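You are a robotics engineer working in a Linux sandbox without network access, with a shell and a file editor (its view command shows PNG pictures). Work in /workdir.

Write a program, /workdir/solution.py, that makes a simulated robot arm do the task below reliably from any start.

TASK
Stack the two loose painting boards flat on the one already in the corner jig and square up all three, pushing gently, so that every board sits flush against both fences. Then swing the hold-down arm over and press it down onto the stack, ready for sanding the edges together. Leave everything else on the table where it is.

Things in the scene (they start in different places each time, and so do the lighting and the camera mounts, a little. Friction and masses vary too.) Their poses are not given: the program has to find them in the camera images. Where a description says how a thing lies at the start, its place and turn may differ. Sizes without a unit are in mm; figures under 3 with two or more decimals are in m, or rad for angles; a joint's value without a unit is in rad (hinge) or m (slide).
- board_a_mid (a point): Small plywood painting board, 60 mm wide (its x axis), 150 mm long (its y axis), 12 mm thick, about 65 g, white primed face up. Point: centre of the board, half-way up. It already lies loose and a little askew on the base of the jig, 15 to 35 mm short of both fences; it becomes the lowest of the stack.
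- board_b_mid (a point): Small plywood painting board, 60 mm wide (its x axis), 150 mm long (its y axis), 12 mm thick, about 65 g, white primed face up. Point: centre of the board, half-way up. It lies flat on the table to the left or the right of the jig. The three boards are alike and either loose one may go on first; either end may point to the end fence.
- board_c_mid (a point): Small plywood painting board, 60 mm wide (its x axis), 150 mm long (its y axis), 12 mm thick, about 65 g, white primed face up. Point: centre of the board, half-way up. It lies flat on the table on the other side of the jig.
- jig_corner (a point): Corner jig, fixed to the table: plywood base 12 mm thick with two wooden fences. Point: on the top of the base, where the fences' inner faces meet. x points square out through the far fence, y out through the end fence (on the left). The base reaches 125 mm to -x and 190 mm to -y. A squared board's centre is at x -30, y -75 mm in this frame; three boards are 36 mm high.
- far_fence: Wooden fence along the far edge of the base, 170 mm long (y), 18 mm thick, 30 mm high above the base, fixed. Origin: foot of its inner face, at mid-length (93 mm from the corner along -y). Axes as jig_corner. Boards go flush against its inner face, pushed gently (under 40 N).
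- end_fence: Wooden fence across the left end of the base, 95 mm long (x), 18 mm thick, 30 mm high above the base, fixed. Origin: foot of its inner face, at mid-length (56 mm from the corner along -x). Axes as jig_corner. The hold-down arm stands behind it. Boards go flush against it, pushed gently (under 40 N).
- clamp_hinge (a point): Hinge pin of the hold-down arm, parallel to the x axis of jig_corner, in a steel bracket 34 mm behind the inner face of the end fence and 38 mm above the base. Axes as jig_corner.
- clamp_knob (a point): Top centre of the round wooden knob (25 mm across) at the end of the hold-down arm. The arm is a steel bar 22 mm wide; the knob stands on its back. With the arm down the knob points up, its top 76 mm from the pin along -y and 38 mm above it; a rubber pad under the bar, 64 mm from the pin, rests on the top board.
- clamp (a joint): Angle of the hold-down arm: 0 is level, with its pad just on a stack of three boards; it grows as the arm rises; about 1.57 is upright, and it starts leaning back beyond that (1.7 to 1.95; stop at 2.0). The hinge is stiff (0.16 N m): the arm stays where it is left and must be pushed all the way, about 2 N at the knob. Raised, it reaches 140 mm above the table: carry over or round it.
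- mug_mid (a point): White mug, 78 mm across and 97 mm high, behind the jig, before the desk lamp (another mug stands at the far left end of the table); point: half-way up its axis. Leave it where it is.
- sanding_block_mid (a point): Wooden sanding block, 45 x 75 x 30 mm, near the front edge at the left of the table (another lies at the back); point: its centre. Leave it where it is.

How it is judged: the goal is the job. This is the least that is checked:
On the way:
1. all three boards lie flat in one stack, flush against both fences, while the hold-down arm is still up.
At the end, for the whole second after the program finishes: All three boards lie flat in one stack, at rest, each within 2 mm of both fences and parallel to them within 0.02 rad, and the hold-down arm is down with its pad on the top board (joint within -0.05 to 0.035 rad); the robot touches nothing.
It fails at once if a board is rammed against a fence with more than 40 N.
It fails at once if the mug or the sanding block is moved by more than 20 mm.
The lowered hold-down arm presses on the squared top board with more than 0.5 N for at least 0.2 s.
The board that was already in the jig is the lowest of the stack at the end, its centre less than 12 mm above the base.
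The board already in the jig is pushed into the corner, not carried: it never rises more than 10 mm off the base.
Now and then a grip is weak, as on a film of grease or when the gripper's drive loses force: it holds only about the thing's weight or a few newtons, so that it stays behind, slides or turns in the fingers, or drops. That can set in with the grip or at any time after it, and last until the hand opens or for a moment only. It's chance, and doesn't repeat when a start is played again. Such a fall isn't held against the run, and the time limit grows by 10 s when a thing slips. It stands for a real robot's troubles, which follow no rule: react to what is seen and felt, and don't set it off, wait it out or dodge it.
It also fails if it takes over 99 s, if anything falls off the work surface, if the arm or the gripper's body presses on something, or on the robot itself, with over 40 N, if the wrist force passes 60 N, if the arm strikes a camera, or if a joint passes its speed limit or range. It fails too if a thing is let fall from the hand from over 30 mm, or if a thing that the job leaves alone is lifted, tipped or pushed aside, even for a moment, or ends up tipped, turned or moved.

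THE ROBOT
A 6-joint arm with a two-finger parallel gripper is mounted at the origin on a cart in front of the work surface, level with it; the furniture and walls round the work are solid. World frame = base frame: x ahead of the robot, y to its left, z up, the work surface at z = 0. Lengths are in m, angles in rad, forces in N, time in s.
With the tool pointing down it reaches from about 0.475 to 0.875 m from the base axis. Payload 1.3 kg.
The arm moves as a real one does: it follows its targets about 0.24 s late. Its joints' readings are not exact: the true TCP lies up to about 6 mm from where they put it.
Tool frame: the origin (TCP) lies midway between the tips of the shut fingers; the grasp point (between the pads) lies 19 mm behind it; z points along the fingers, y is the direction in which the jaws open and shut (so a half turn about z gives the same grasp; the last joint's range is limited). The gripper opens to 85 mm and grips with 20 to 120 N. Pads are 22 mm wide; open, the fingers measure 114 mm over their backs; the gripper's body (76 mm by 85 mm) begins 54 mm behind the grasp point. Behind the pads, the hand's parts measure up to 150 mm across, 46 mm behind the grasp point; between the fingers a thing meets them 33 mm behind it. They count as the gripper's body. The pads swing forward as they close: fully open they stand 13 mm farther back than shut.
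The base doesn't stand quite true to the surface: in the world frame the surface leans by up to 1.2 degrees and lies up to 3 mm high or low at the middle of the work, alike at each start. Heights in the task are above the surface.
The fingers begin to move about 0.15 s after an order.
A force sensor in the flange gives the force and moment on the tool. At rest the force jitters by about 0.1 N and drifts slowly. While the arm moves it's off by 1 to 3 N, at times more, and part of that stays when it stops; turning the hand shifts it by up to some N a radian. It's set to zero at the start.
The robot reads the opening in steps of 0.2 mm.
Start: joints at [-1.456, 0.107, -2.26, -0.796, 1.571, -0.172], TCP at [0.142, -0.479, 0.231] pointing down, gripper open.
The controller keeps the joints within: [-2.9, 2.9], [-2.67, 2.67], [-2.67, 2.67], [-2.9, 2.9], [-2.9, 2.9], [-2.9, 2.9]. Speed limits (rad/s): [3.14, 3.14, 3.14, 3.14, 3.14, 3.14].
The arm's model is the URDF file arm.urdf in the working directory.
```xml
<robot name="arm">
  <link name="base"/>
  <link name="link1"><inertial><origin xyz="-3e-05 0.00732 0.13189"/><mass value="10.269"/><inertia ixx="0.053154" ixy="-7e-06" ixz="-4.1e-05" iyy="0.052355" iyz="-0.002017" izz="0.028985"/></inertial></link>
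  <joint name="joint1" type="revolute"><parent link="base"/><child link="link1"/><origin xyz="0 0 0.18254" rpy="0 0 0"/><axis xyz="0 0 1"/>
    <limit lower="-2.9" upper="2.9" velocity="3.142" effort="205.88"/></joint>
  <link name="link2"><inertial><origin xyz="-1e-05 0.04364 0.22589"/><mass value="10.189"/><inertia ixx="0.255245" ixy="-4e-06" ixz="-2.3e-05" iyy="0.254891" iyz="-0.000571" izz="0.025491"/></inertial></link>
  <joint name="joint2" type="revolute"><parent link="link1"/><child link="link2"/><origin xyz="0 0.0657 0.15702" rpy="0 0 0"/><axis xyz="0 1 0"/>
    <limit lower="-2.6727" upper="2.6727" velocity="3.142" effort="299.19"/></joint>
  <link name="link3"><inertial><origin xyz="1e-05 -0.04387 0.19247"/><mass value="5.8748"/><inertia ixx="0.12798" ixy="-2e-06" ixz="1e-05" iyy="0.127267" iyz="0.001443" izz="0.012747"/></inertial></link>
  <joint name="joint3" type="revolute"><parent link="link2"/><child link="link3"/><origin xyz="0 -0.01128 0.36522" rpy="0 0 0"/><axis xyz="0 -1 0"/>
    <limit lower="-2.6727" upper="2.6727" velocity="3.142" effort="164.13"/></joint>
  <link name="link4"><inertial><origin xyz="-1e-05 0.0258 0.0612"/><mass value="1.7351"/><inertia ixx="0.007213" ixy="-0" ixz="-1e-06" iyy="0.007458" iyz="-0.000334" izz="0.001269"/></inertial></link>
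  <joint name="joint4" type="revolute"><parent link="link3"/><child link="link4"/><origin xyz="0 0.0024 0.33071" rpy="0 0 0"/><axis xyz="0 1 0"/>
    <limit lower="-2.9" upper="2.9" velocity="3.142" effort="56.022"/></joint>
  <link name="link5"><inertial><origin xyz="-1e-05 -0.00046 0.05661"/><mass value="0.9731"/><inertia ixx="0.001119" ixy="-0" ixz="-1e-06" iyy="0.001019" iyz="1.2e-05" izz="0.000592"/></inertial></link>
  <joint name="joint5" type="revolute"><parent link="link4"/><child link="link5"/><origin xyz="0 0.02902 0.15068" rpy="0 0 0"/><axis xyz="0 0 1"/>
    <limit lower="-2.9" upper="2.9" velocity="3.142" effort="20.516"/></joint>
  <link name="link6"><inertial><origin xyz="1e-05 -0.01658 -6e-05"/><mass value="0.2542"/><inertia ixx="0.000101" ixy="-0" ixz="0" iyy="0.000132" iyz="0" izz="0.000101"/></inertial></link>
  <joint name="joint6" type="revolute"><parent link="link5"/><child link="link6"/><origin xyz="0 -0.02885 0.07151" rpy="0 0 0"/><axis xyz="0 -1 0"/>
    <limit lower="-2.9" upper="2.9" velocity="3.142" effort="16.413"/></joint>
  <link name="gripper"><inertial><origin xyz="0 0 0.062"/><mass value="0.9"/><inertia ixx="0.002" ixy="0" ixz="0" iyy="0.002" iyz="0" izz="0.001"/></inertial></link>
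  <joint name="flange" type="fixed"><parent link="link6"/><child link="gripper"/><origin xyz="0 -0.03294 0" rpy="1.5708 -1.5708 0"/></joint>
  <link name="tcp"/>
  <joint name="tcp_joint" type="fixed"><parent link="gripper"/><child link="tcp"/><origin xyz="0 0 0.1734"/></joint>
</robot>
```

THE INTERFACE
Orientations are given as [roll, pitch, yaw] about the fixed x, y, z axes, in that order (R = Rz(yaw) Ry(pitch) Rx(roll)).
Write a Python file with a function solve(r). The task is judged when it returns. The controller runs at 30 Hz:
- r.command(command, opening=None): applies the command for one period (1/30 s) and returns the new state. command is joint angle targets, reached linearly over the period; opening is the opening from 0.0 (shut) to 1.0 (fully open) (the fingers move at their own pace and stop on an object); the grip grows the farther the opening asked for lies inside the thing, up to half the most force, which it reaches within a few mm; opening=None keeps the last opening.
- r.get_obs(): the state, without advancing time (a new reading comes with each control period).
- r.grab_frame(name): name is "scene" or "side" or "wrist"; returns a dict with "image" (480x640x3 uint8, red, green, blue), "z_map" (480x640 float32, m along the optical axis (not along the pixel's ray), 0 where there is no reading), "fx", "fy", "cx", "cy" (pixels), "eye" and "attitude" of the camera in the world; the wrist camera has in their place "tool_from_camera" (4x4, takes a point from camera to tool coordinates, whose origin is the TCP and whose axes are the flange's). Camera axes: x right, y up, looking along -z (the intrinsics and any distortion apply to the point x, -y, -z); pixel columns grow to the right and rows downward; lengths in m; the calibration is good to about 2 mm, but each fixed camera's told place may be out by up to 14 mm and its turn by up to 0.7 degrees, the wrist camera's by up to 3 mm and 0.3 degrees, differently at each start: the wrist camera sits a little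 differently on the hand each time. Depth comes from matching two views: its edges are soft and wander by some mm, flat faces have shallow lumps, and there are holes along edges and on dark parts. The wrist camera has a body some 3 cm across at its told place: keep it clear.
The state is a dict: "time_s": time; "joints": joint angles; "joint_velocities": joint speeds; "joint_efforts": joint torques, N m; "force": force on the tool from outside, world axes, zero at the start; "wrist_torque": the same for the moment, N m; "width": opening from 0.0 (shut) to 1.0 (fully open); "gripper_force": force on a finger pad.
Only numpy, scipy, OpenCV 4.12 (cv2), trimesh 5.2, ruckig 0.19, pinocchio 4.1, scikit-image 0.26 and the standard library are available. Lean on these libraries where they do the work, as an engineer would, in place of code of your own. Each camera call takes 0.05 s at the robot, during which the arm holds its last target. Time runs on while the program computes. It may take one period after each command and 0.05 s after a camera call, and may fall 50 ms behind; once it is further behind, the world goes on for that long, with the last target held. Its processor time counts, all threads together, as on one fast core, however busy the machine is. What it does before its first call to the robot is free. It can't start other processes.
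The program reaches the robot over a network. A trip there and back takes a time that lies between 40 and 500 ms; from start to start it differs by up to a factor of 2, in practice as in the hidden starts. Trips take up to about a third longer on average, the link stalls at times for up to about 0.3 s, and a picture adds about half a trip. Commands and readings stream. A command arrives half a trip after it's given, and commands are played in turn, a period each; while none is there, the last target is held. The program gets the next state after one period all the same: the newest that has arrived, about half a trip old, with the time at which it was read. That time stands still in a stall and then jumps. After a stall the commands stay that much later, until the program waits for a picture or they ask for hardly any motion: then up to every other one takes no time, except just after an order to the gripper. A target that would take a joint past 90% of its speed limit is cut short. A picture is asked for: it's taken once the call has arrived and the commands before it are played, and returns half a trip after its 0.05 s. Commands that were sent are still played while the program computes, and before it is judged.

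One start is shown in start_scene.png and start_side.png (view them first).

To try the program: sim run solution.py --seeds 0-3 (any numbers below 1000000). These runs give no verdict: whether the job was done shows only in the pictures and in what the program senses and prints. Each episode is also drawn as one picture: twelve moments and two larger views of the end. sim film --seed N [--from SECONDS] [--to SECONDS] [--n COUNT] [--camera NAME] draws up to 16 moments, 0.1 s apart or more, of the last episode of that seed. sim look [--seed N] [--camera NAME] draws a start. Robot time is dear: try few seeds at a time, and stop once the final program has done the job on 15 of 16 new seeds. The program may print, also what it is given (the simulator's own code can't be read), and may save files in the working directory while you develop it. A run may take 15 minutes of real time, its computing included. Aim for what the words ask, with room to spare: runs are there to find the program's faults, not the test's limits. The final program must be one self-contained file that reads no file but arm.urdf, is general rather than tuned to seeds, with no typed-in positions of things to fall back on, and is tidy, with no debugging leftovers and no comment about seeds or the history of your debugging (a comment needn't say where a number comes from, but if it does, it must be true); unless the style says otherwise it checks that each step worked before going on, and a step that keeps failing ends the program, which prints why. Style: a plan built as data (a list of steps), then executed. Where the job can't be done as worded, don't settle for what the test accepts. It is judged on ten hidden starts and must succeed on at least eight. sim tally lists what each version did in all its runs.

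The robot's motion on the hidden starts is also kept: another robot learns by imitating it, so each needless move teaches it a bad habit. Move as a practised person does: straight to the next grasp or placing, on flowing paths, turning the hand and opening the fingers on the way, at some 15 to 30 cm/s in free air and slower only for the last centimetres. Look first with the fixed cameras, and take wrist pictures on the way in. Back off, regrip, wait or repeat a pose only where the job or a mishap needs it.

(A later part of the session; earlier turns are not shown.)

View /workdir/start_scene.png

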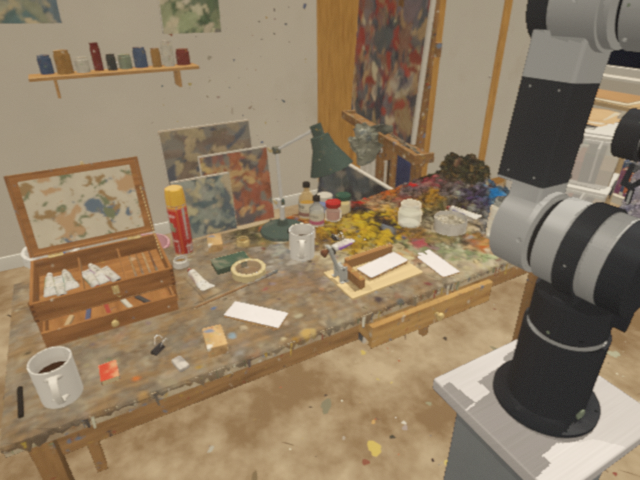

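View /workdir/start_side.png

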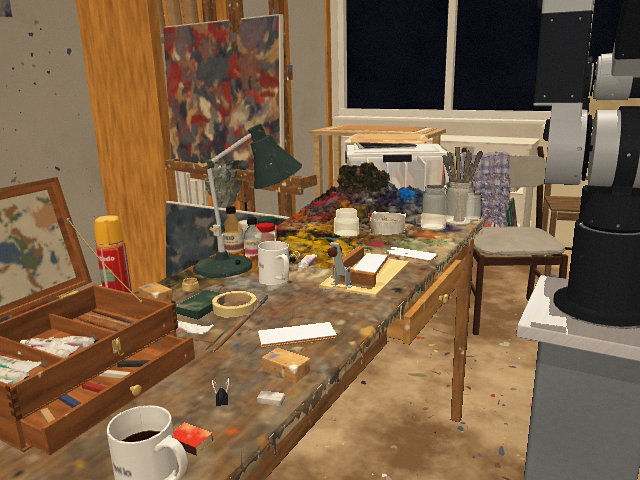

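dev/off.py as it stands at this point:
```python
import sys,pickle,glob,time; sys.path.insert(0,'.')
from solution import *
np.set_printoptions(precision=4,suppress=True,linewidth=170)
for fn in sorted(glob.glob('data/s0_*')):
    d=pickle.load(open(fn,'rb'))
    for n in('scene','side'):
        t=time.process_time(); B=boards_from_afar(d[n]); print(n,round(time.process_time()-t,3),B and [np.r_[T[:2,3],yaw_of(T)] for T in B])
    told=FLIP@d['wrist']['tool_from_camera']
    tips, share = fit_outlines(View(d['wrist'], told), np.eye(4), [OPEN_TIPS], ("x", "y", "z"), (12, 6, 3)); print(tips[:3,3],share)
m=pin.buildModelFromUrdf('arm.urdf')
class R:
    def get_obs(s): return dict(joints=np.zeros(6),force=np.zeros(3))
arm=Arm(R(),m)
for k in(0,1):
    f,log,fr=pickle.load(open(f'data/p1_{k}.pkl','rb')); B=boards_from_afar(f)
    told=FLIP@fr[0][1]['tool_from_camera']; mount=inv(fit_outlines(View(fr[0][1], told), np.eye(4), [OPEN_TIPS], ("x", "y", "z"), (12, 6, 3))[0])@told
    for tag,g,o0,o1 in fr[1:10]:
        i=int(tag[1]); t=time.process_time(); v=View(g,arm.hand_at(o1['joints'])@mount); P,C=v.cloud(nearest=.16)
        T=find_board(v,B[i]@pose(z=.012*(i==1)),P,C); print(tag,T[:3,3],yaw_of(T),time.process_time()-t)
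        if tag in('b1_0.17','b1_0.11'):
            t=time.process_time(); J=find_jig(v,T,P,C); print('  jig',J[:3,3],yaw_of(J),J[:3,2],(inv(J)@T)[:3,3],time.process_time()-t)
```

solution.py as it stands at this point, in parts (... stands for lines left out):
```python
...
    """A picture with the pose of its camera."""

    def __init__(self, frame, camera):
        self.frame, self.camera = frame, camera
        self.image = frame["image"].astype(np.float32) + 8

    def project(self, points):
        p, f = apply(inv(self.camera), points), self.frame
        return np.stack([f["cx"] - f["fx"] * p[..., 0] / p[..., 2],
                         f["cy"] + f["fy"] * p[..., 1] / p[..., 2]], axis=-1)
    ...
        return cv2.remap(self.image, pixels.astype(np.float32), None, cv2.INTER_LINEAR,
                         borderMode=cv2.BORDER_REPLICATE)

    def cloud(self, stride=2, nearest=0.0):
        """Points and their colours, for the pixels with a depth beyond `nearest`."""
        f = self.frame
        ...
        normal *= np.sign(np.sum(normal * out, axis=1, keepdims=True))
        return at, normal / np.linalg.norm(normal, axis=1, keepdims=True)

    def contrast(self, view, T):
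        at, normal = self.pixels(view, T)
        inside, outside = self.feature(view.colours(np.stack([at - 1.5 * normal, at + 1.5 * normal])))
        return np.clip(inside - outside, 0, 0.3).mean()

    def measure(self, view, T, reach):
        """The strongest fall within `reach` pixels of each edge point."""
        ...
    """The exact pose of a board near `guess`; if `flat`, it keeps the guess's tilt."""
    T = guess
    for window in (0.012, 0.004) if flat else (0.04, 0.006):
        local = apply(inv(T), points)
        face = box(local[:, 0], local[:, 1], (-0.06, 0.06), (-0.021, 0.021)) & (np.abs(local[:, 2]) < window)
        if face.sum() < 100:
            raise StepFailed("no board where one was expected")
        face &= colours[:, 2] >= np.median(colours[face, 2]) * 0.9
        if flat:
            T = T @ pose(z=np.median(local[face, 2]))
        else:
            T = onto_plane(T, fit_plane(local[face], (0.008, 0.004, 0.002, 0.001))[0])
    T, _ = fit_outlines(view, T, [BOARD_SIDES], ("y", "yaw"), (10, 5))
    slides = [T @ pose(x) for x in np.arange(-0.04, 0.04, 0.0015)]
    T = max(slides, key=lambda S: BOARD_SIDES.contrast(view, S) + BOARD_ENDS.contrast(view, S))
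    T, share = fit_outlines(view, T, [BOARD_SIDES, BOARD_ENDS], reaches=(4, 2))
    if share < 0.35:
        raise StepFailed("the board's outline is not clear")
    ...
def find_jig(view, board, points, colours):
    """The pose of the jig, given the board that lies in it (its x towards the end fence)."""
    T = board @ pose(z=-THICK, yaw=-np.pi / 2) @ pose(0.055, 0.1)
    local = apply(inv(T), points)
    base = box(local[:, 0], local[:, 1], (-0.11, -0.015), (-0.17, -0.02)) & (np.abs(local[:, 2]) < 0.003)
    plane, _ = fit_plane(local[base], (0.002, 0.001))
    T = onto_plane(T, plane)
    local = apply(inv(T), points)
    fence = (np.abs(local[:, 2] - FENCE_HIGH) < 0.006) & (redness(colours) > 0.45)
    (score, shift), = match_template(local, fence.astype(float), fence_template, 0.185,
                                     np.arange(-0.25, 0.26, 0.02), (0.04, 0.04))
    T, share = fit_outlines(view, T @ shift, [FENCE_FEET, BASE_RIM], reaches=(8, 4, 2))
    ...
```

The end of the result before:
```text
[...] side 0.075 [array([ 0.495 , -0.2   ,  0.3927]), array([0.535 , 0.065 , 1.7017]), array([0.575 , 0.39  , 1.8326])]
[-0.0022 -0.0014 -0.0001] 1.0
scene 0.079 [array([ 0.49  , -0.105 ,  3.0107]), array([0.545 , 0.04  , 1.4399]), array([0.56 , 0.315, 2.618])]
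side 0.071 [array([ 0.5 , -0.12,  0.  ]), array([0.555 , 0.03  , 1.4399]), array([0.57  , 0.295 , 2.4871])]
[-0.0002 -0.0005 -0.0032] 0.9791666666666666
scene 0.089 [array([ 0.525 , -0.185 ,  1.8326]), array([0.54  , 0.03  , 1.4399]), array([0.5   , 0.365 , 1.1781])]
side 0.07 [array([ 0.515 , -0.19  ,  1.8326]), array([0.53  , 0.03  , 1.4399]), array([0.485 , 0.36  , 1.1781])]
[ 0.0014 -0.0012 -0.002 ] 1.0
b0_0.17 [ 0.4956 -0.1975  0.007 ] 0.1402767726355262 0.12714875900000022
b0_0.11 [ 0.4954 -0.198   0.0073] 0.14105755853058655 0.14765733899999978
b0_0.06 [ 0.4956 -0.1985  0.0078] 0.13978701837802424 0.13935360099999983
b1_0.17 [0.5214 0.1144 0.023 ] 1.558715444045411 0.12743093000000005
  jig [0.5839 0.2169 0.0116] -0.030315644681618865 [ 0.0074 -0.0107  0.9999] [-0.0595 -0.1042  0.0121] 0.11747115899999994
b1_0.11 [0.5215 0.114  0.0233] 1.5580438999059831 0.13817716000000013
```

```bash
cd /workdir; python - <<'E'
s=open('solution.py').read()
def rep(a,b):
    global s
    assert s.count(a)==1,a
    s=s.replace(a,b)
rep("""        self.frame, self.camera = frame, camera
""","""        self.frame, self.camera, self.from_world = frame, camera, inv(camera)
""")
rep("apply(inv(self.camera), points), self.frame","apply(self.from_world, points), self.frame")
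rep("def cloud(self, stride=2,","def cloud(self, stride=3,")
rep('''    def contrast(self, view, T):
        at, normal = self.pixels(view, T)
        inside, outside = self.feature(view.colours(np.stack([at - 1.5 * normal, at + 1.5 * normal])))
        return np.clip(inside - outside, 0, 0.3).mean()
''','''    def contrast(self, view, T, slides):
        """The mean fall across the edges for each of the slides along the x axis of T."""
        points = self.points + slides[:, None, None] * (1, 0, 0)
        inside, outside = (self.feature(view.colours(view.project(apply(T, points + d * self.outward))))
                           for d in (-0.0012, 0.0012))
        return np.clip(inside - outside, 0, 0.3).mean(axis=1)
''')
rep('''    slides = [T @ pose(x) for x in np.arange(-0.04, 0.04, 0.0015)]
    T = max(slides, key=lambda S: BOARD_SIDES.contrast(view, S) + BOARD_ENDS.contrast(view, S))
''','''    local = apply(inv(T), points)
    strip = local[np.abs(local[:, 1]) < 0.024]
    slides = np.arange(-0.04, 0.04, 0.001)
    under = np.abs(strip[:, 0] - slides[:, None]) < LENGTH / 2
    hollow = (under & (strip[:, 2] < -0.006)).sum(axis=1) / (under.sum(axis=1) + 1)
    score = BOARD_SIDES.contrast(view, T, slides) + BOARD_ENDS.contrast(view, T, slides) - 2 * hollow
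    T = T @ pose(slides[score.argmax()])
''')
open('solution.py','w').write(s)
E
OMP_NUM_THREADS=1 python dev/off.py | tail -22
cat > dev/tail.txt <<'E'

# ---- dev logging
import pickle as _pk, time as _tm, os as _os, traceback as _tb
np.set_printoptions(precision=4,suppress=True,linewidth=170)
class _R:
    def __init__(s,r): s.r=r; s.log=[]; s.fr=[]; s.step=''; s.hook=None
    def get_obs(s): return s.r.get_obs()
    def command(s,q,op=None):
        if s.hook: op=s.hook(s,q,op)
        o=s.r.command(q,op); s.log.append((s.step,np.array(q),op,o)); return o
    def grab_frame(s,n):
        f=s.r.grab_frame(n); s.fr.append((s.step,n,f,s.r.get_obs())); return f
_solve=solve; _J=[]; _feel=Arm.feel; _cg=Job.choose_grasp
def _f(self,d,limit,lead,force):
    free=np.median(self.forces,axis=0); t=self.state['time_s']; x=_feel(self,d,limit,lead,force)
    print('    feel err mm',None if x is None else round((x-FEEL_FROM)*1000,2),'dt %.2f'%(self.state['time_s']-t),'F',np.round(self.state['force']-free,1),'grip %.1f %.1f'%(self.state['gripper_force'],self.gap*1000)); return x
Arm.feel=_f
def _wrap(st):
    def act(job,*a):
        _J[:]=[job]; job.robot.step=st.name; t=job.arm.state['time_s']
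        try: st.action(job,*a)
        finally:
            x=''
            if 'locate' in st.name and job.jig is not None: x=f'jig {job.jig[:3,3]} {yaw_of(job.jig):.3f} n {job.jig[:2,2]} A {job.stack[0][:2,3]} {yaw_of(job.stack[0])-np.pi/2:.3f} clamp {job.clamp_x:.4f} {job.clamp_angle:.2f}'
            if 'pick' in st.name: b=job.boards[a[0]]; x=f'{b.pose[:3,3]} {yaw_of(b.pose):.2f} tilt {tilt_of(job.in_jig(b.pose)):.3f} inhand {None if b.in_hand is None else b.in_hand[:3,3]} room {_J and getattr(job,"_room",0):.4f}'
            if 'stack the' in st.name: b=job.boards[a[0]]; x=f'inhand {None if b.in_hand is None else b.in_hand[:3,3]}'
            if 'check' in st.name: T=job.stack[-1]; x=f'top gaps {(T[:3,3]+[.03,.075,-.036])*1000} yaw {wrap(yaw_of(T)-np.pi/2,np.pi):.4f}'
            print(f'  {t:5.1f} {st.name}: {x}')
    return st._replace(action=act)
def _c(self,b,o):
    r=_cg(self,b,o); self._room=r[1]; return r
Job.choose_grasp=_c
PLAN=[_wrap(s) for s in PLAN]
HOOK=None
def solve(r):
    R=_R(r); R.hook=HOOK
    try: _solve(R)
    except Exception: print(_tb.format_exc())
    job=_J[0]; tag='%03d_%03d'%tuple(abs(np.round(R.fr[0][2]['eye'][:2]*1e4))%1000); print('tag',tag)
    _pk.dump((R.log,R.fr,{k:v for k,v in job.__dict__.items() if k in('jig','mount','stack','clamp_x')}),open(f'/workdir/data/r_{tag}.pkl','wb'))
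E
cat > dev/run.sh <<'E'
cd /workdir; cat solution.py dev/tail.txt $2 > dev/logged.py; sim run dev/logged.py --seeds $1
E
sh dev/run.sh 0
```

```text
b0_0.17 [ 0.4956 -0.1975  0.007 ] 0.1402363435102764 0.07311920099999991
b0_0.11 [ 0.4954 -0.198   0.0072] 0.14122118723885807 0.06861890000000015
b0_0.06 [ 0.4956 -0.1985  0.0077] 0.13984546567429257 0.06231889000000024
b1_0.17 [0.5214 0.1144 0.023 ] 1.5586538197558728 0.05205436000000008
  jig [0.5839 0.2169 0.0116] -0.0304161761299089 [ 0.0073 -0.0102  0.9999] [-0.0594 -0.1042  0.012 ] 0.07724276900000016
b1_0.11 [0.5215 0.114  0.0233] 1.558053964181465 0.057475698999999825
  jig [0.5845 0.2165 0.0118] -0.03214293581221053 [ 0.0077 -0.0109  0.9999] [-0.0598 -0.1043  0.0122] 0.07609118799999992
b1_0.06 [0.5219 0.1138 0.0238] 1.55792737749963 0.06191250100000012
b2_0.17 [0.5666 0.3915 0.0127] 1.834772453849983 0.06603473099999979
b2_0.11 [0.5668 0.3915 0.0127] 1.8347435824678948 0.06518242900000004
b2_0.06 [0.5672 0.3914 0.013 ] 1.8345104259053635 0.06305948100000025
b0_0.17 [ 0.4945 -0.1049  0.0089] 3.0603880529000067 0.06399450900000003
b0_0.11 [ 0.4946 -0.1053  0.0091] 3.059787841429579 0.06320619000000027
b0_0.06 [ 0.4947 -0.1056  0.0095] 3.0620928631172757 0.05869239999999998
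b1_0.17 [0.5358 0.0455 0.0234] 1.4069345063681409 0.06216829900000009
  jig [0.6038 0.1361 0.0118] -0.15836126763918978 [ 0.0036 -0.0094  0.9999] [-0.0529 -0.1001  0.0122] 0.0770185510000001
b1_0.11 [0.5357 0.0452 0.0234] 1.4069927302978449 0.05665855000000031
  jig [0.6038 0.136  0.0117] -0.15889657459581066 [ 0.0045 -0.0108  0.9999] [-0.053  -0.1003  0.0123] 0.07990120000000012
b1_0.06 [0.5361 0.0464 0.0238] 1.4033639271425813 0.08149649300000039
b2_0.17 [0.5565 0.3109 0.0123] 2.5578832403074627 0.059991008999999984
b2_0.11 [0.5566 0.3105 0.0122] 2.5580497987853184 0.06210492000000034
b2_0.06 [0.5569 0.3103 0.0126] 2.558626327504879 0.05875583999999989
seed 0: ran (67.81 s, 0.06 s of it while the program computed)
  peaks (forces smoothed over 0.04 s; joint_speed as a share of its limit): {'wrist_N': 17.27, 'joint_speed': 0.54}
  printed:
        0.0 survey the table: 
        0.3 locate the jig: jig [0.585  0.2182 0.0119] -0.031 n [ 0.0041 -0.0149] A [-0.0593 -0.1043] 0.022 clamp -0.0305 1.85
        3.9 pick the left board: [0.5688 0.3914 0.0134] 1.83 tilt 0.000 inhand [0.     0.     0.0142] room 0.0156
        feel err mm -1.41 dt 0.85 F [-2.3 -0.2  2.6] grip 64.9 57.7
        7.7 stack the left board: inhand [0.     0.     0.0122]
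       12.0 pick the right board: [ 0.495  -0.2     0.0076] 0.13 tilt 0.000 inhand [0.     0.     0.0142] room 0.0140
        feel err mm -1.17 dt 0.91 F [-1.9  0.2  3.9] grip 64.5 57.7
       16.0 stack the right board: inhand [0.    0.    0.013]
        feel err mm -0.8 dt 1.43 F [-5.3 -1.2  3.9] grip 4.1 60.0
       20.2 push to the far fence: 
        feel err mm None dt 8.00 F [-0.5 -1.9  1.5] grip 3.6 0.0
       25.1 push to the end fence: 
    Could not push to the end fence: the stack did not come up against the fence. Trying again.
        feel err mm -3.14 dt 0.64 F [-1.3 -4.2  2. ] grip 2.4 0.0
       36.7 push to the end fence: 
       40.0 check the stack: top gaps [-1.6629 -3.3952  0.6994] yaw -0.0002
    Could not check the stack: the top board is not flush with the fences. Trying again.
        feel err mm -0.59 dt 0.96 F [-4.2 -0.3  2.6] grip 1.9 60.0
       41.4 push to the far fence: 
        feel err mm -3.16 dt 0.51 F [-1.2 -4.1  3. ] grip 1.9 0.0
       44.8 push to the end fence: 
       48.3 check the stack: top gaps [-1.4279 -3.2695  0.6499] yaw -0.0005
    Could not check the stack: the top board is not flush with the fences. Trying again.
        feel err mm -0.54 dt 1.01 F [-4.4 -0.8  3.1] grip 2.2 60.0
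       49.8 push to the far fence: 
        feel err mm -3.15 dt 0.37 F [-1.7 -4.1  1.5] grip 1.7 -0.0
       53.2 push to the end fence: 
       56.6 check the stack: top gaps [-1.5292 -3.1986  0.6585] yaw -0.0004
    Could not check the stack: the top board is not flush with the fences. Trying again.
        feel err mm -0.53 dt 0.97 F [-6.  -0.8  5.7] grip 3.0 60.0
       58.0 push to the far fence: 
        feel err mm -3.13 dt 0.46 F [-1.6 -4.3  3.7] grip 1.8 0.0
       61.4 push to the end fence: 
       64.9 check the stack: top gaps [-2.05   -1.99    1.5725] yaw -0.0001
    Stopped: could not check the stack in 4 tries: the top board is not flush with the fences.
    tag 699_885
seed 0 drawn, picture: /workdir/pics/film_9_0.png
1 run
```

View /workdir/pics/film_9_0.png

```bash
cd /workdir; cat > dev/ana.py <<'E'
import sys,pickle; sys.path.insert(0,'.')
from solution import *
np.set_printoptions(precision=1,suppress=True,linewidth=170)
m=pin.buildModelFromUrdf('arm.urdf')
class R:
    def get_obs(s): return dict(joints=np.zeros(6),force=np.zeros(3))
arm=Arm(R(),m)
log,fr,J=pickle.load(open(f'data/r_{sys.argv[1]}.pkl','rb')); Ji=inv(J['jig'])
def show(t0,t1,k=2):
  for st,q,op,o in [l for l in log if t0<l[3]['time_s']<t1][::k]:
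    print(f"{o['time_s']:.2f}",st[:12],(Ji@arm.hand_at(q))[:3,3]*1000,(Ji@arm.hand_at(o['joints']))[:3,3]*1000,Ji[:3,:3]@o['force'],op and round(op*85,1),round(o['width']*85,1),round(o['gripper_force'],1))
if __name__=='__main__':
  for a in sys.argv[2:]: show(*eval(a))
  ims=[f['image'][...,::-1] for s,n,f,o in fr[2:11]]; ims+=[ims[0]*0]*(-len(ims)%3)
  cv2.imwrite('pics/fr.png',np.vstack([np.hstack(ims[i:i+3]) for i in range(0,len(ims),3)]))
E
python dev/ana.py 699_885 6.6,8.2 10.2,12.4 22.6,25.2 26.6,30.5
```

View /workdir/pics/fr.png

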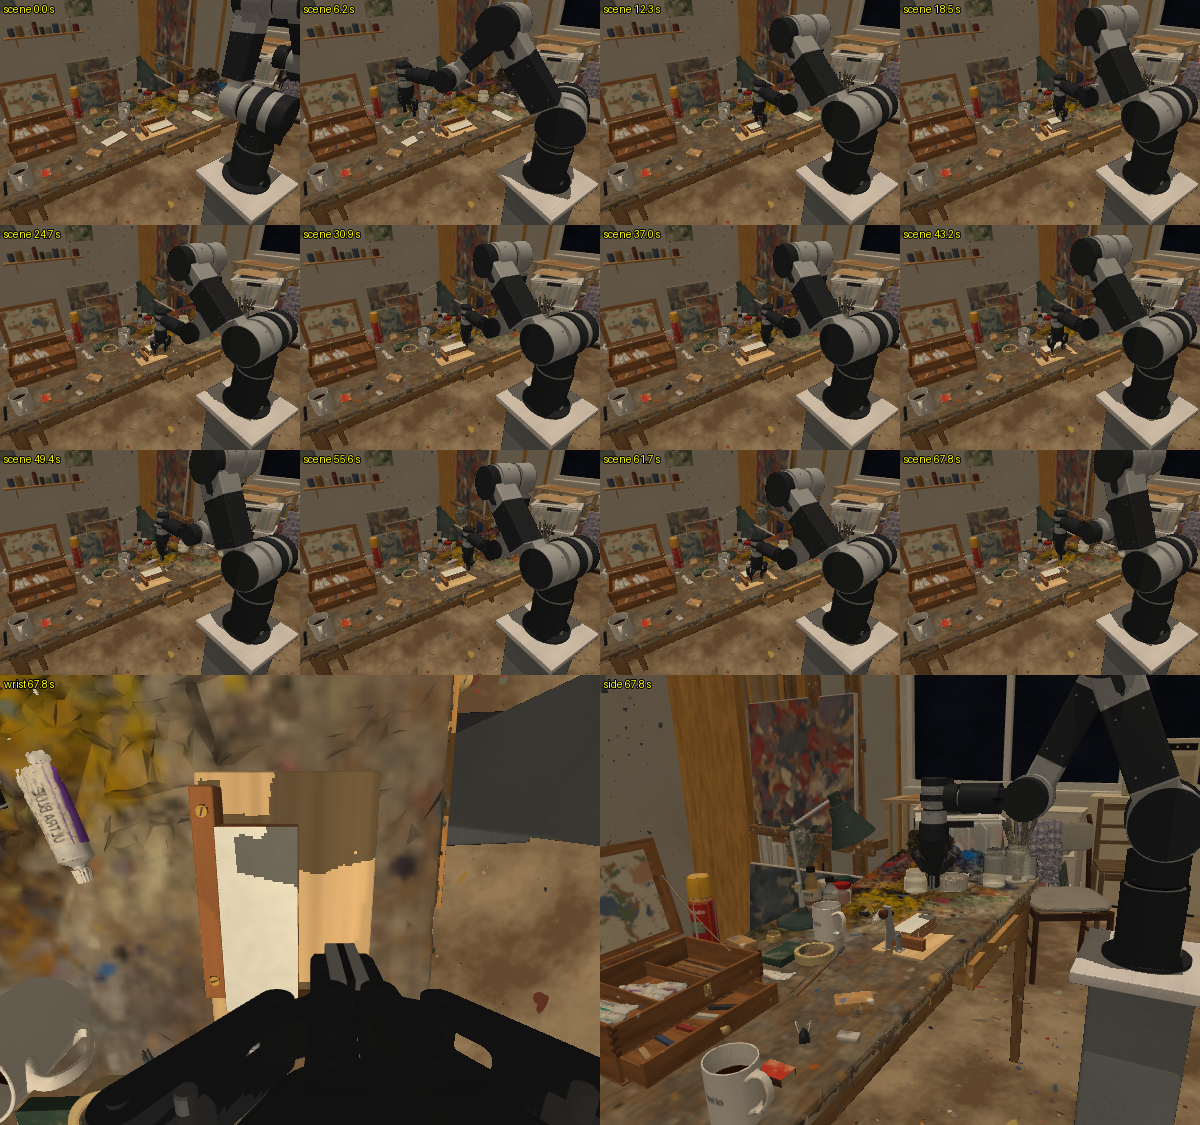

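```text
6.63 pick the lef [-21.5 172.6  47.1] [-25.1 179.7 130. ] [-0.2  0.2  1. ] None 72.0 0.0
6.70 pick the lef [-21.5 172.6  30.4] [-22.7 176.7 115.1] [ 2.2 -0.1  1.5] None 72.0 0.0
6.77 pick the lef [-21.5 172.6  17.3] [-21.5 175.   98.4] [-0.  -0.9 -0.4] None 72.0 0.0
6.83 pick the lef [-21.5 172.6   8.1] [-21.2 173.8  80.5] [ 0.7 -0.7  0.7] None 72.0 0.0
6.90 pick the lef [-21.5 172.6   2.2] [-21.7 172.8  61.8] [-0.9 -0.4  2.7] None 72.0 0.0
6.97 pick the lef [-21.5 172.6  -2.6] [-22.  172.2  44.5] [-0.3  0.  -0.3] None 72.0 0.0
7.03 pick the lef [-21.5 172.6  -7.3] [-22.3 171.7  29.6] [ 0.9 -1.1 -0.4] None 72.0 0.0
7.09 pick the lef [-21.5 172.6 -11.7] [-22.7 171.4  18.9] [-1.  1.  0.] None 72.0 0.0
7.16 pick the lef [-21.5 172.6 -14.5] [-22.7 171.2   9.5] [0.4 1.  1.2] None 72.0 0.0
7.22 pick the lef [-21.5 172.6 -15.3] [-22.5 171.3   2.6] [ 0.1  0.3 -0.6] None 72.0 0.0
7.29 pick the lef [-21.5 172.6 -15.3] [-21.9 171.6  -2.4] [-0.7 -0.3 -0.6] None 72.0 0.0
7.37 pick the lef [-21.5 172.6 -15.3] [-21.2 171.8  -6.8] [0.  0.4 0.2] None 72.0 0.0
7.43 pick the lef [-21.5 172.6 -15.3] [-21.1 171.8 -10.2] [ 0.1 -0.1 -0.4] 55.0 72.0 0.0
7.48 pick the lef [-21.5 172.6 -15.3] [-21.2 171.9 -11.9] [ 0.5  0.1 -0.5] 55.0 72.0 0.0
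7.57 pick the lef [-21.5 172.6 -15.3] [-21.2 172.2 -13.3] [0.5 0.6 0.1] 55.0 72.0 0.0
7.63 pick the lef [-21.5 172.6 -15.3] [-21.  172.5 -13.6] [ 0.5  0.6 -0.1] 55.0 69.5 0.0
7.68 pick the lef [-21.5 172.6 -15.3] [-21.  172.7 -13.8] [0.3 0.6 0.1] 55.0 62.7 0.0
7.77 stack the le [-21.5 172.6 -15.2] [-20.2 173.4 -12.9] [1.5 1.5 1.6] None 57.7 63.9
7.83 stack the le [-21.5 172.6 -14.1] [-20.3 173.3 -13.3] [-0.5  0.6  2.5] None 57.7 64.3
7.89 stack the le [-21.5 172.6 -10.3] [-20.4 173.3 -13.4] [-1.7 -1.   7. ] None 57.7 64.8
7.97 stack the le [-21.5 172.6  -4.1] [-20.3 173.3 -13.4] [-2.4 -1.   7.4] None 57.7 64.9
8.03 stack the le [-21.5 172.6   3.4] [-20.3 173.3 -13.3] [-2.3 -1.3  7.6] None 57.7 64.9
8.09 stack the le [-21.5 172.6  13.8] [-20.4 173.3 -13.3] [1.1 1.6 0.8] None 57.7 64.1
8.15 stack the le [-21.5 172.6  28.1] [-21.5 172.5 -13.1] [-0.4 -0.  -1.6] None 57.7 64.0
10.35 stack the le [ -56.7 -104.3   31.7] [ -56.1 -103.    40.5] [ 1.3 -1.2 -1.2] None 57.7 64.5
10.43 stack the le [ -56.7 -104.3   30.7] [ -55.7 -103.1   37.6] [ 2.  -0.  -0.5] None 57.7 64.5
10.47 stack the le [ -56.7 -104.3   27.7] [ -55.6 -103.4   36.4] [ 2.   0.1 -0.6] None 57.7 64.5
10.56 stack the le [ -56.7 -104.2   23.8] [ -55.6 -103.6   35. ] [ 1.4 -0.  -0.3] None 57.7 64.5
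10.62 stack the le [ -56.7 -104.2   19.9] [ -55.6 -103.7   34.2] [ 1.7 -0.4  0. ] None 57.7 64.5
10.69 stack the le [ -56.7 -104.2   16.2] [ -55.5 -103.8   32.5] [ 2.3 -0.3  0.4] None 57.7 64.5
10.74 stack the le [ -56.7 -104.2   14.1] [ -55.6 -104.    30.8] [ 1.8 -0.6  0.3] None 57.7 64.5
10.82 stack the le [ -56.7 -104.2   13.6] [ -55.8 -104.3   27.3] [ 1.3 -1.2  0.1] None 57.7 64.5
10.88 stack the le [ -56.7 -104.2   13.6] [ -56.2 -104.5   23.5] [ 1.5 -0.4  0.3] None 57.7 64.5
10.96 stack the le [ -56.7 -104.2   13.6] [ -56.7 -104.5   19.3] [ 2.5 -0.3 -1.5] None 57.7 64.5
11.02 stack the le [ -56.7 -104.2   13.6] [ -57.  -104.5   16.8] [ 2.  -0.8 -1.1] None 57.7 64.5
11.07 stack the le [ -56.7 -104.2   13.6] [ -57.1 -104.5   15.3] [ 1.2 -0.5 -1.5] None 57.7 64.5
11.16 stack the le [ -56.7 -104.2   13.5] [ -56.8 -104.4   14.4] [ 0.8 -0.6 -1.1] None 57.7 64.5
11.22 stack the le [ -56.7 -104.2   13.2] [ -56.6 -104.3   14.3] [ 0.7 -0.5 -1.7] None 57.7 64.5
11.29 stack the le [ -56.7 -104.2   13.1] [ -56.5 -104.2   14.2] [ 0.7 -0.9 -1.2] None 57.7 64.5
11.34 stack the le [ -56.7 -104.2   13. ] [ -56.5 -104.2   14.1] [ 0.8 -0.5 -1.3] None 57.7 64.5
11.41 stack the le [ -56.7 -104.2   12.8] [ -56.4 -104.2   14. ] [ 1.1 -1.  -1.1] None 57.7 64.5
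11.48 stack the le [ -56.7 -104.2   12.6] [ -56.5 -104.2   13.7] [ 0.9 -0.6 -1.5] None 57.7 64.5
11.56 stack the le [ -56.7 -104.2   12.3] [ -56.6 -104.2   13.4] [ 1.  -0.6 -0.8] None 57.7 64.5
11.62 stack the le [ -56.7 -104.2   12.1] [ -56.6 -104.2   13.3] [ 0.6 -0.4 -0.5] None 57.7 64.6
11.68 stack the le [ -56.7 -104.2   12. ] [ -56.5 -104.2   13.2] [-0.1 -0.5  1.7] None 57.7 64.8
11.75 stack the le [ -56.7 -104.2   12.8] [ -56.4 -104.2   13.2] [-1.8 -1.1  4.1] 68.0 57.7 65.1
11.82 stack the le [ -56.7 -104.2   12.8] [ -56.3 -104.2   13.1] [-3.9 -1.   7.7] None 57.7 65.4
11.87 stack the le [ -56.7 -104.2   12.8] [ -56.3 -104.2   13.1] [-5.2 -1.4  8.8] None 57.7 65.6
11.95 stack the le [ -56.7 -104.2   12.8] [ -56.3 -104.2   13.1] [-5.1 -1.3  9. ] None 57.7 65.7
12.01 stack the le [ -56.7 -104.2   12.8] [ -56.3 -104.2   12.7] [ 2.2 -1.1 -0.6] None 62.3 0.0
12.07 pick the rig [ -56.7 -104.2   13.2] [ -56.4 -104.3   12.7] [ 1.7 -1.1 -0.4] None 67.7 0.0
12.16 pick the rig [ -56.7 -104.2   15.6] [ -56.3 -104.2   12.8] [ 1.6 -0.2 -0.4] None 68.1 0.0
12.22 pick the rig [ -56.7 -104.2   21.6] [ -56.3 -104.2   12.7] [ 1.4 -0.1 -0.3] None 68.1 0.0
12.29 pick the rig [ -56.7 -104.2   31.5] [ -56.4 -104.2   12.6] [ 1.5 -0.1 -0.2] None 68.1 0.0
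12.36 pick the rig [ -56.7 -104.8   44. ] [ -56.8 -104.3   12.7] [ 1.5  0.  -0.8] None 68.1 0.0
22.61 push to the  [ -93.2 -104.3   -2.2] [-107.5 -104.4    2.5] [-8.3 -3.5  0.3] None 60.0 0.0
22.68 push to the  [ -90.8 -104.3   -2.2] [-106.2 -104.3    0.7] [-7.5 -4.1 -0.8] None 60.0 0.0
22.74 push to the  [ -88.5 -104.3   -2.2] [-104.  -104.1    0.1] [-7.2 -3.3  0.3] None 60.0 0.0
22.80 push to the  [ -86.2 -104.3   -2.2] [-102.1 -103.9   -0.3] [-7.  -2.3 -0.2] None 60.0 0.0
22.88 push to the  [ -83.8 -104.3   -2.2] [-100.3 -103.6   -1.1] [-9.4 -1.8  1.3] None 60.0 1.0
22.94 push to the  [ -81.5 -104.3   -2.2] [ -98.5 -103.5   -1.6] [-10.4  -2.5   2.3] None 60.0 1.4
23.02 push to the  [ -79.2 -104.3   -2.2] [ -95.9 -103.6   -1.7] [-10.7  -3.2   2.4] None 60.0 1.3
23.08 push to the  [ -76.8 -104.3   -2.2] [ -93.6 -103.8   -1.9] [-10.3  -3.5   2.2] None 60.0 1.3
23.12 push to the  [ -74.6 -104.3   -2.2] [ -92.1 -103.8   -1.9] [-10.5  -3.1   2.5] None 60.0 1.3
23.21 push to the  [ -73.2 -104.3   -2.2] [ -89.2 -104.    -2.1] [-10.8  -2.2   2. ] None 60.0 1.4
23.27 push to the  [ -72.8 -104.3   -2.2] [ -86.9 -104.1   -2.1] [-10.6  -2.7   1.3] None 60.0 1.4
23.34 push to the  [ -72.8 -104.3   -2.2] [ -84.6 -104.1   -2.2] [-10.1  -2.8   2.3] None 60.0 1.6
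23.41 push to the  [ -72.8 -104.3   -2.2] [ -82.2 -104.2   -2.2] [-10.4  -3.1   2.2] None 60.0 1.5
23.47 push to the  [ -72.8 -104.3   -2.2] [ -80.2 -104.2   -2.2] [-10.6  -3.5   2.4] None 60.0 1.5
23.54 push to the  [ -72.8 -104.3   -2.2] [ -77.7 -104.2   -2.2] [-9.6 -2.8  2. ] None 60.0 1.4
23.62 push to the  [ -72.8 -104.3   -2.2] [ -75.7 -104.2   -2.2] [-10.9  -4.1   1.9] None 60.0 1.9
23.68 push to the  [ -72.8 -104.3   -2.2] [ -74.6 -104.3   -2.3] [-12.4  -4.    3.4] None 60.0 2.0
23.74 push to the  [ -72.8 -104.3   -2.2] [ -74.1 -104.2   -2.3] [-12.2  -3.9   3.6] None 60.0 2.4
23.81 push to the  [ -72.5 -104.3   -2.2] [ -73.8 -104.2   -2.3] [-12.5  -3.9   3.9] None 60.0 2.5
23.88 push to the  [ -72.4 -104.3   -2.2] [ -73.4 -104.2   -2.3] [-12.2  -3.9   3.2] None 60.0 2.4
23.95 push to the  [ -72.  -104.3   -2.2] [ -73.3 -104.2   -2.3] [-11.9  -3.8   3. ] None 60.0 2.4
24.01 push to the  [ -71.8 -104.3   -2.2] [ -73.1 -104.2   -2.3] [-12.3  -3.8   2.8] None 60.0 2.2
24.06 push to the  [ -71.6 -104.3   -2.2] [ -73.  -104.2   -2.3] [-11.6  -3.8   1.8] None 60.0 2.1
24.06 push to the  [ -71.6 -104.3   -2.2] [ -73.  -104.2   -2.3] [-11.6  -3.8   1.8] None 60.0 2.1
24.06 push to the  [ -71.6 -104.3   -2.2] [ -73.  -104.2   -2.3] [-11.6  -3.8   1.8] None 60.0 2.1
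24.06 push to the  [ -71.6 -104.3   -2.2] [ -73.  -104.2   -2.3] [-11.6  -3.8   1.8] None 60.0 2.1
24.35 push to the  [ -71.4 -104.3   -2.2] [ -71.9 -104.2   -2.3] [-9.4 -3.5  0.6] None 60.0 1.4
24.41 push to the  [ -71.1 -104.3   -2.2] [ -71.9 -104.2   -2.3] [-9.8 -3.3  0.9] None 60.0 1.4
24.48 push to the  [ -70.7 -104.3   -2.2] [ -71.8 -104.2   -2.3] [-10.1  -3.6   0.9] None 60.0 1.4
24.50 push to the  [ -70.4 -104.3   -2.2] [ -71.8 -104.2   -2.3] [-10.3  -3.8   1.2] None 60.0 1.6
24.62 push to the  [ -70.4 -104.3   -2.2] [ -71.8 -104.2   -2.3] [-11.5  -3.4   2.4] None 60.0 2.2
24.68 push to the  [ -70.4 -104.3   -2.2] [ -71.8 -104.2   -2.3] [-12.6  -3.8   3.9] None 60.0 2.9
24.75 push to the  [ -70.4 -104.3   -2.2] [ -71.8 -104.2   -2.3] [-15.7  -4.    6. ] None 60.0 4.1
24.82 push to the  [ -70.8 -104.3   -2.2] [ -71.8 -104.2   -2.4] [-17.7  -3.9   7.7] None 60.0 5.1
24.88 push to the  [ -72.7 -104.3   -2.2] [ -71.8 -104.2   -2.5] [-18.2  -3.9   8.7] None 60.0 5.4
24.95 push to the  [ -75.4 -104.3   -2.2] [ -71.8 -104.2   -2.5] [-20.3  -4.4  10.7] None 60.0 6.6
25.01 push to the  [ -76.3 -104.3   -2.2] [ -71.8 -104.2   -2.5] [-20.9  -4.2  11.1] None 60.0 6.6
25.07 push to the  [ -76.4 -104.3   -2.1] [ -71.8 -104.2   -2.5] [-20.   -4.3  10.6] None 60.0 6.4
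25.14 push to the  [ -76.4 -104.3   -1. ] [ -71.8 -104.3   -2.4] [-7.9 -3.1 -0.5] None 60.0 0.2
26.62 push to the  [ -43.3 -188.4   52. ] [ -62.1 -142.9   52. ] [-5.5  0.7 -0.1] 0.0 0.0 0.0
26.67 push to the  [ -41.3 -193.4   52. ] [ -60.2 -147.7   52. ] [-3.5  1.7  0.4] 0.0 0.0 0.0
26.74 push to the  [ -39.9 -197.    50.6] [ -57.4 -155.    52. ] [-3.7 -0.3 -0.3] 0.0 0.0 0.0
26.82 push to the  [ -39.2 -198.8   45.4] [ -54.5 -162.3   51.9] [-4.3 -0.1  0. ] None 0.0 0.0
26.88 push to the  [ -39.  -199.3   38.8] [ -52.3 -168.    51.9] [-2.8  0.7 -0.3] None 0.0 0.0
26.92 push to the  [ -39.  -199.3   32.1] [ -50.7 -172.1   51.9] [-1.4  1.3 -1.1] None 0.0 0.0
26.92 push to the  [ -39.  -199.3   25.5] [ -50.7 -172.1   51.9] [-1.4  1.3 -1.1] None 0.0 0.0
26.92 push to the  [ -39.  -199.3   18.8] [ -50.7 -172.1   51.9] [-1.4  1.3 -1.1] None 0.0 0.0
27.14 push to the  [ -39.  -199.3   12.2] [ -43.  -191.4   51.1] [ 1.4 -0.5  0.6] None 0.0 0.0
27.22 push to the  [ -39.  -199.2    6.4] [ -41.9 -195.    47.6] [ 0.9  0.1 -0. ] None 0.0 0.0
27.28 push to the  [ -39.  -197.3    3.4] [ -41.4 -197.1   43.1] [ 2.6 -0.3 -0.9] None 0.0 0.0
27.35 push to the  [ -39.  -194.9    3. ] [ -40.9 -198.1   38.4] [ 1.3 -0.1 -0.2] None 0.0 0.0
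27.42 push to the  [ -39.  -192.6    3. ] [ -40.2 -198.6   33.1] [ 1.3 -0.3  1.2] None 0.0 0.0
27.48 push to the  [ -39.  -190.2    3. ] [ -39.8 -198.9   27.9] [0.6 0.5 0.9] None 0.0 0.0
27.52 push to the  [ -39.  -187.9    3. ] [ -39.6 -199.    23.1] [2.1 0.1 0.6] None 0.0 0.0
27.62 push to the  [ -39.  -185.6    3. ] [ -39.9 -199.1   14.3] [1.4 0.1 0.1] None 0.0 0.0
27.67 push to the  [ -39.  -183.2    3. ] [ -40.1 -199.    10.3] [ 1.2 -0.7 -0.6] None 0.0 0.0
27.74 push to the  [ -39.  -180.9    3. ] [ -40.1 -197.9    6.3] [ 1.3 -1.1 -0.5] None 0.0 0.0
27.82 push to the  [ -39.  -178.6    3. ] [ -39.6 -195.6    4.8] [ 1.4 -0.7 -0.1] None 0.0 0.0
27.88 push to the  [ -39.  -176.2    3. ] [ -39.2 -193.7    4.4] [ 1.1 -0.9  0.1] None 0.0 0.0
27.95 push to the  [ -39.  -173.9    3. ] [ -38.9 -192.5    4.3] [-2.3 -7.1  3.9] None 0.0 2.9
28.02 push to the  [ -39.  -171.6    3. ] [ -38.7 -190.6    4.1] [-1.4 -6.2  3.5] None 0.0 2.9
28.07 push to the  [ -39.  -169.2    3. ] [ -38.6 -188.4    4.1] [-1.2 -5.6  4.1] None 0.0 2.7
28.15 push to the  [ -39.  -166.9    3. ] [ -38.6 -186.     4. ] [-1.1 -6.2  2.6] None 0.0 3.0
28.21 push to the  [ -39.  -164.7    3. ] [ -38.6 -183.9    4. ] [-2.2 -5.9  2.8] None 0.0 2.9
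28.28 push to the  [ -39.  -163.2    3. ] [ -38.5 -181.2    4. ] [-2.1 -6.4  2.7] None 0.0 2.6
28.35 push to the  [ -39.  -162.8    3. ] [ -38.5 -178.7    4. ] [-1.  -5.2  1.7] None 0.0 2.3
28.41 push to the  [ -39.  -162.8    3. ] [ -38.5 -176.5    4. ] [-1.2 -5.2  1.5] None 0.0 2.0
28.42 push to the  [ -39.  -162.8    3. ] [ -38.5 -176.2    4. ] [-1.8 -4.7  1.7] None 0.0 2.0
28.42 push to the  [ -39.  -162.8    3. ] [ -38.5 -176.2    4. ] [-1.8 -4.7  1.7] None 0.0 2.0
28.42 push to the  [ -39.  -162.8    3. ] [ -38.5 -176.2    4. ] [-1.8 -4.7  1.7] None 0.0 2.0
28.68 push to the  [ -39.  -162.8    3. ] [ -38.4 -167.5    3.9] [-0.7 -5.   2.5] None -0.0 2.3
28.74 push to the  [ -39.  -162.8    3. ] [ -38.4 -165.9    3.9] [-1.2 -4.9  2.1] None -0.0 2.4
28.81 push to the  [ -39.  -162.8    3. ] [ -38.5 -165.4    3.8] [-1.6 -6.4  3.2] None 0.0 3.3
28.88 push to the  [ -39.  -162.8    3. ] [ -38.5 -165.2    3.8] [-2.3 -7.4  3.5] None 0.0 3.6
28.95 push to the  [ -39.  -162.8    3. ] [ -38.4 -164.9    3.8] [-1.8 -7.2  3.4] None 0.0 3.5
29.02 push to the  [ -39.  -162.8    3. ] [ -38.5 -164.8    3.8] [-1.9 -7.3  3.9] None 0.0 3.6
29.07 push to the  [ -39.  -162.8    3. ] [ -38.4 -164.8    3.8] [-2.2 -7.9  3.7] None 0.0 3.6
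29.15 push to the  [ -39.  -162.8    3. ] [ -38.4 -164.7    3.8] [-2.  -7.9  3.5] None 0.0 3.6
29.21 push to the  [ -39.  -162.8    3. ] [ -38.4 -164.7    3.8] [-2.1 -7.7  3.5] None 0.0 3.6
29.28 push to the  [ -39.  -162.8    3. ] [ -38.5 -164.7    3.8] [-2.1 -8.   3.4] None 0.0 3.6
29.35 push to the  [ -39.  -162.8    3. ] [ -38.4 -164.7    3.8] [-2.  -7.7  4. ] None 0.0 3.6
29.41 push to the  [ -39.  -162.8    3. ] [ -38.4 -164.7    3.8] [-2.2 -8.   3.9] None 0.0 3.6
29.48 push to the  [ -39.  -162.8    3. ] [ -38.4 -164.7    3.8] [-2.1 -7.8  3.8] None 0.0 3.6
29.55 push to the  [ -39.  -162.8    3. ] [ -38.4 -164.7    3.8] [-2.2 -7.8  3.5] None 0.0 3.6
29.60 push to the  [ -39.  -162.8    3. ] [ -38.4 -164.7    3.8] [-2.1 -7.9  3.6] None 0.0 3.6
29.68 push to the  [ -39.  -162.8    3. ] [ -38.5 -164.7    3.8] [-2.1 -7.8  3.5] None 0.0 3.6
29.75 push to the  [ -39.  -162.8    3. ] [ -38.4 -164.7    3.8] [-1.9 -7.6  3.5] None 0.0 3.6
29.80 push to the  [ -39.  -162.8    3. ] [ -38.5 -164.7    3.8] [-2.4 -8.   3.7] None 0.0 3.6
29.88 push to the  [ -39.  -162.8    3. ] [ -38.5 -164.7    3.8] [-2.2 -7.5  3.6] None 0.0 3.6
29.95 push to the  [ -39.  -162.8    3. ] [ -38.5 -164.7    3.8] [-2.3 -7.9  3.4] None 0.0 3.6
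30.02 push to the  [ -39.  -162.8    3. ] [ -38.5 -164.7    3.8] [-2.3 -7.8  3.4] None 0.0 3.6
30.07 push to the  [ -39.  -162.8    3. ] [ -38.4 -164.7    3.8] [-2.1 -7.9  3.5] None 0.0 3.6
30.14 push to the  [ -39.  -162.8    3. ] [ -38.5 -164.7    3.8] [-2.2 -7.8  3.6] None 0.0 3.6
30.15 push to the  [ -39.  -162.8    3. ] [ -38.4 -164.7    3.8] [-2.3 -8.   3.7] None 0.0 3.6
30.15 push to the  [ -39.  -162.8    3. ] [ -38.4 -164.7    3.8] [-2.3 -8.   3.7] None 0.0 3.6
30.35 push to the  [ -39.  -162.8    3. ] [ -38.4 -164.7    3.8] [-2.1 -7.7  3.4] None 0.0 3.6
30.40 push to the  [ -39.  -162.8    3. ] [ -38.5 -164.7    3.8] [-2.2 -7.8  3.7] None 0.0 3.6
30.48 push to the  [ -39.  -162.8    3. ] [ -38.5 -164.7    3.8] [-2.3 -7.8  3.4] None 0.0 3.6
```

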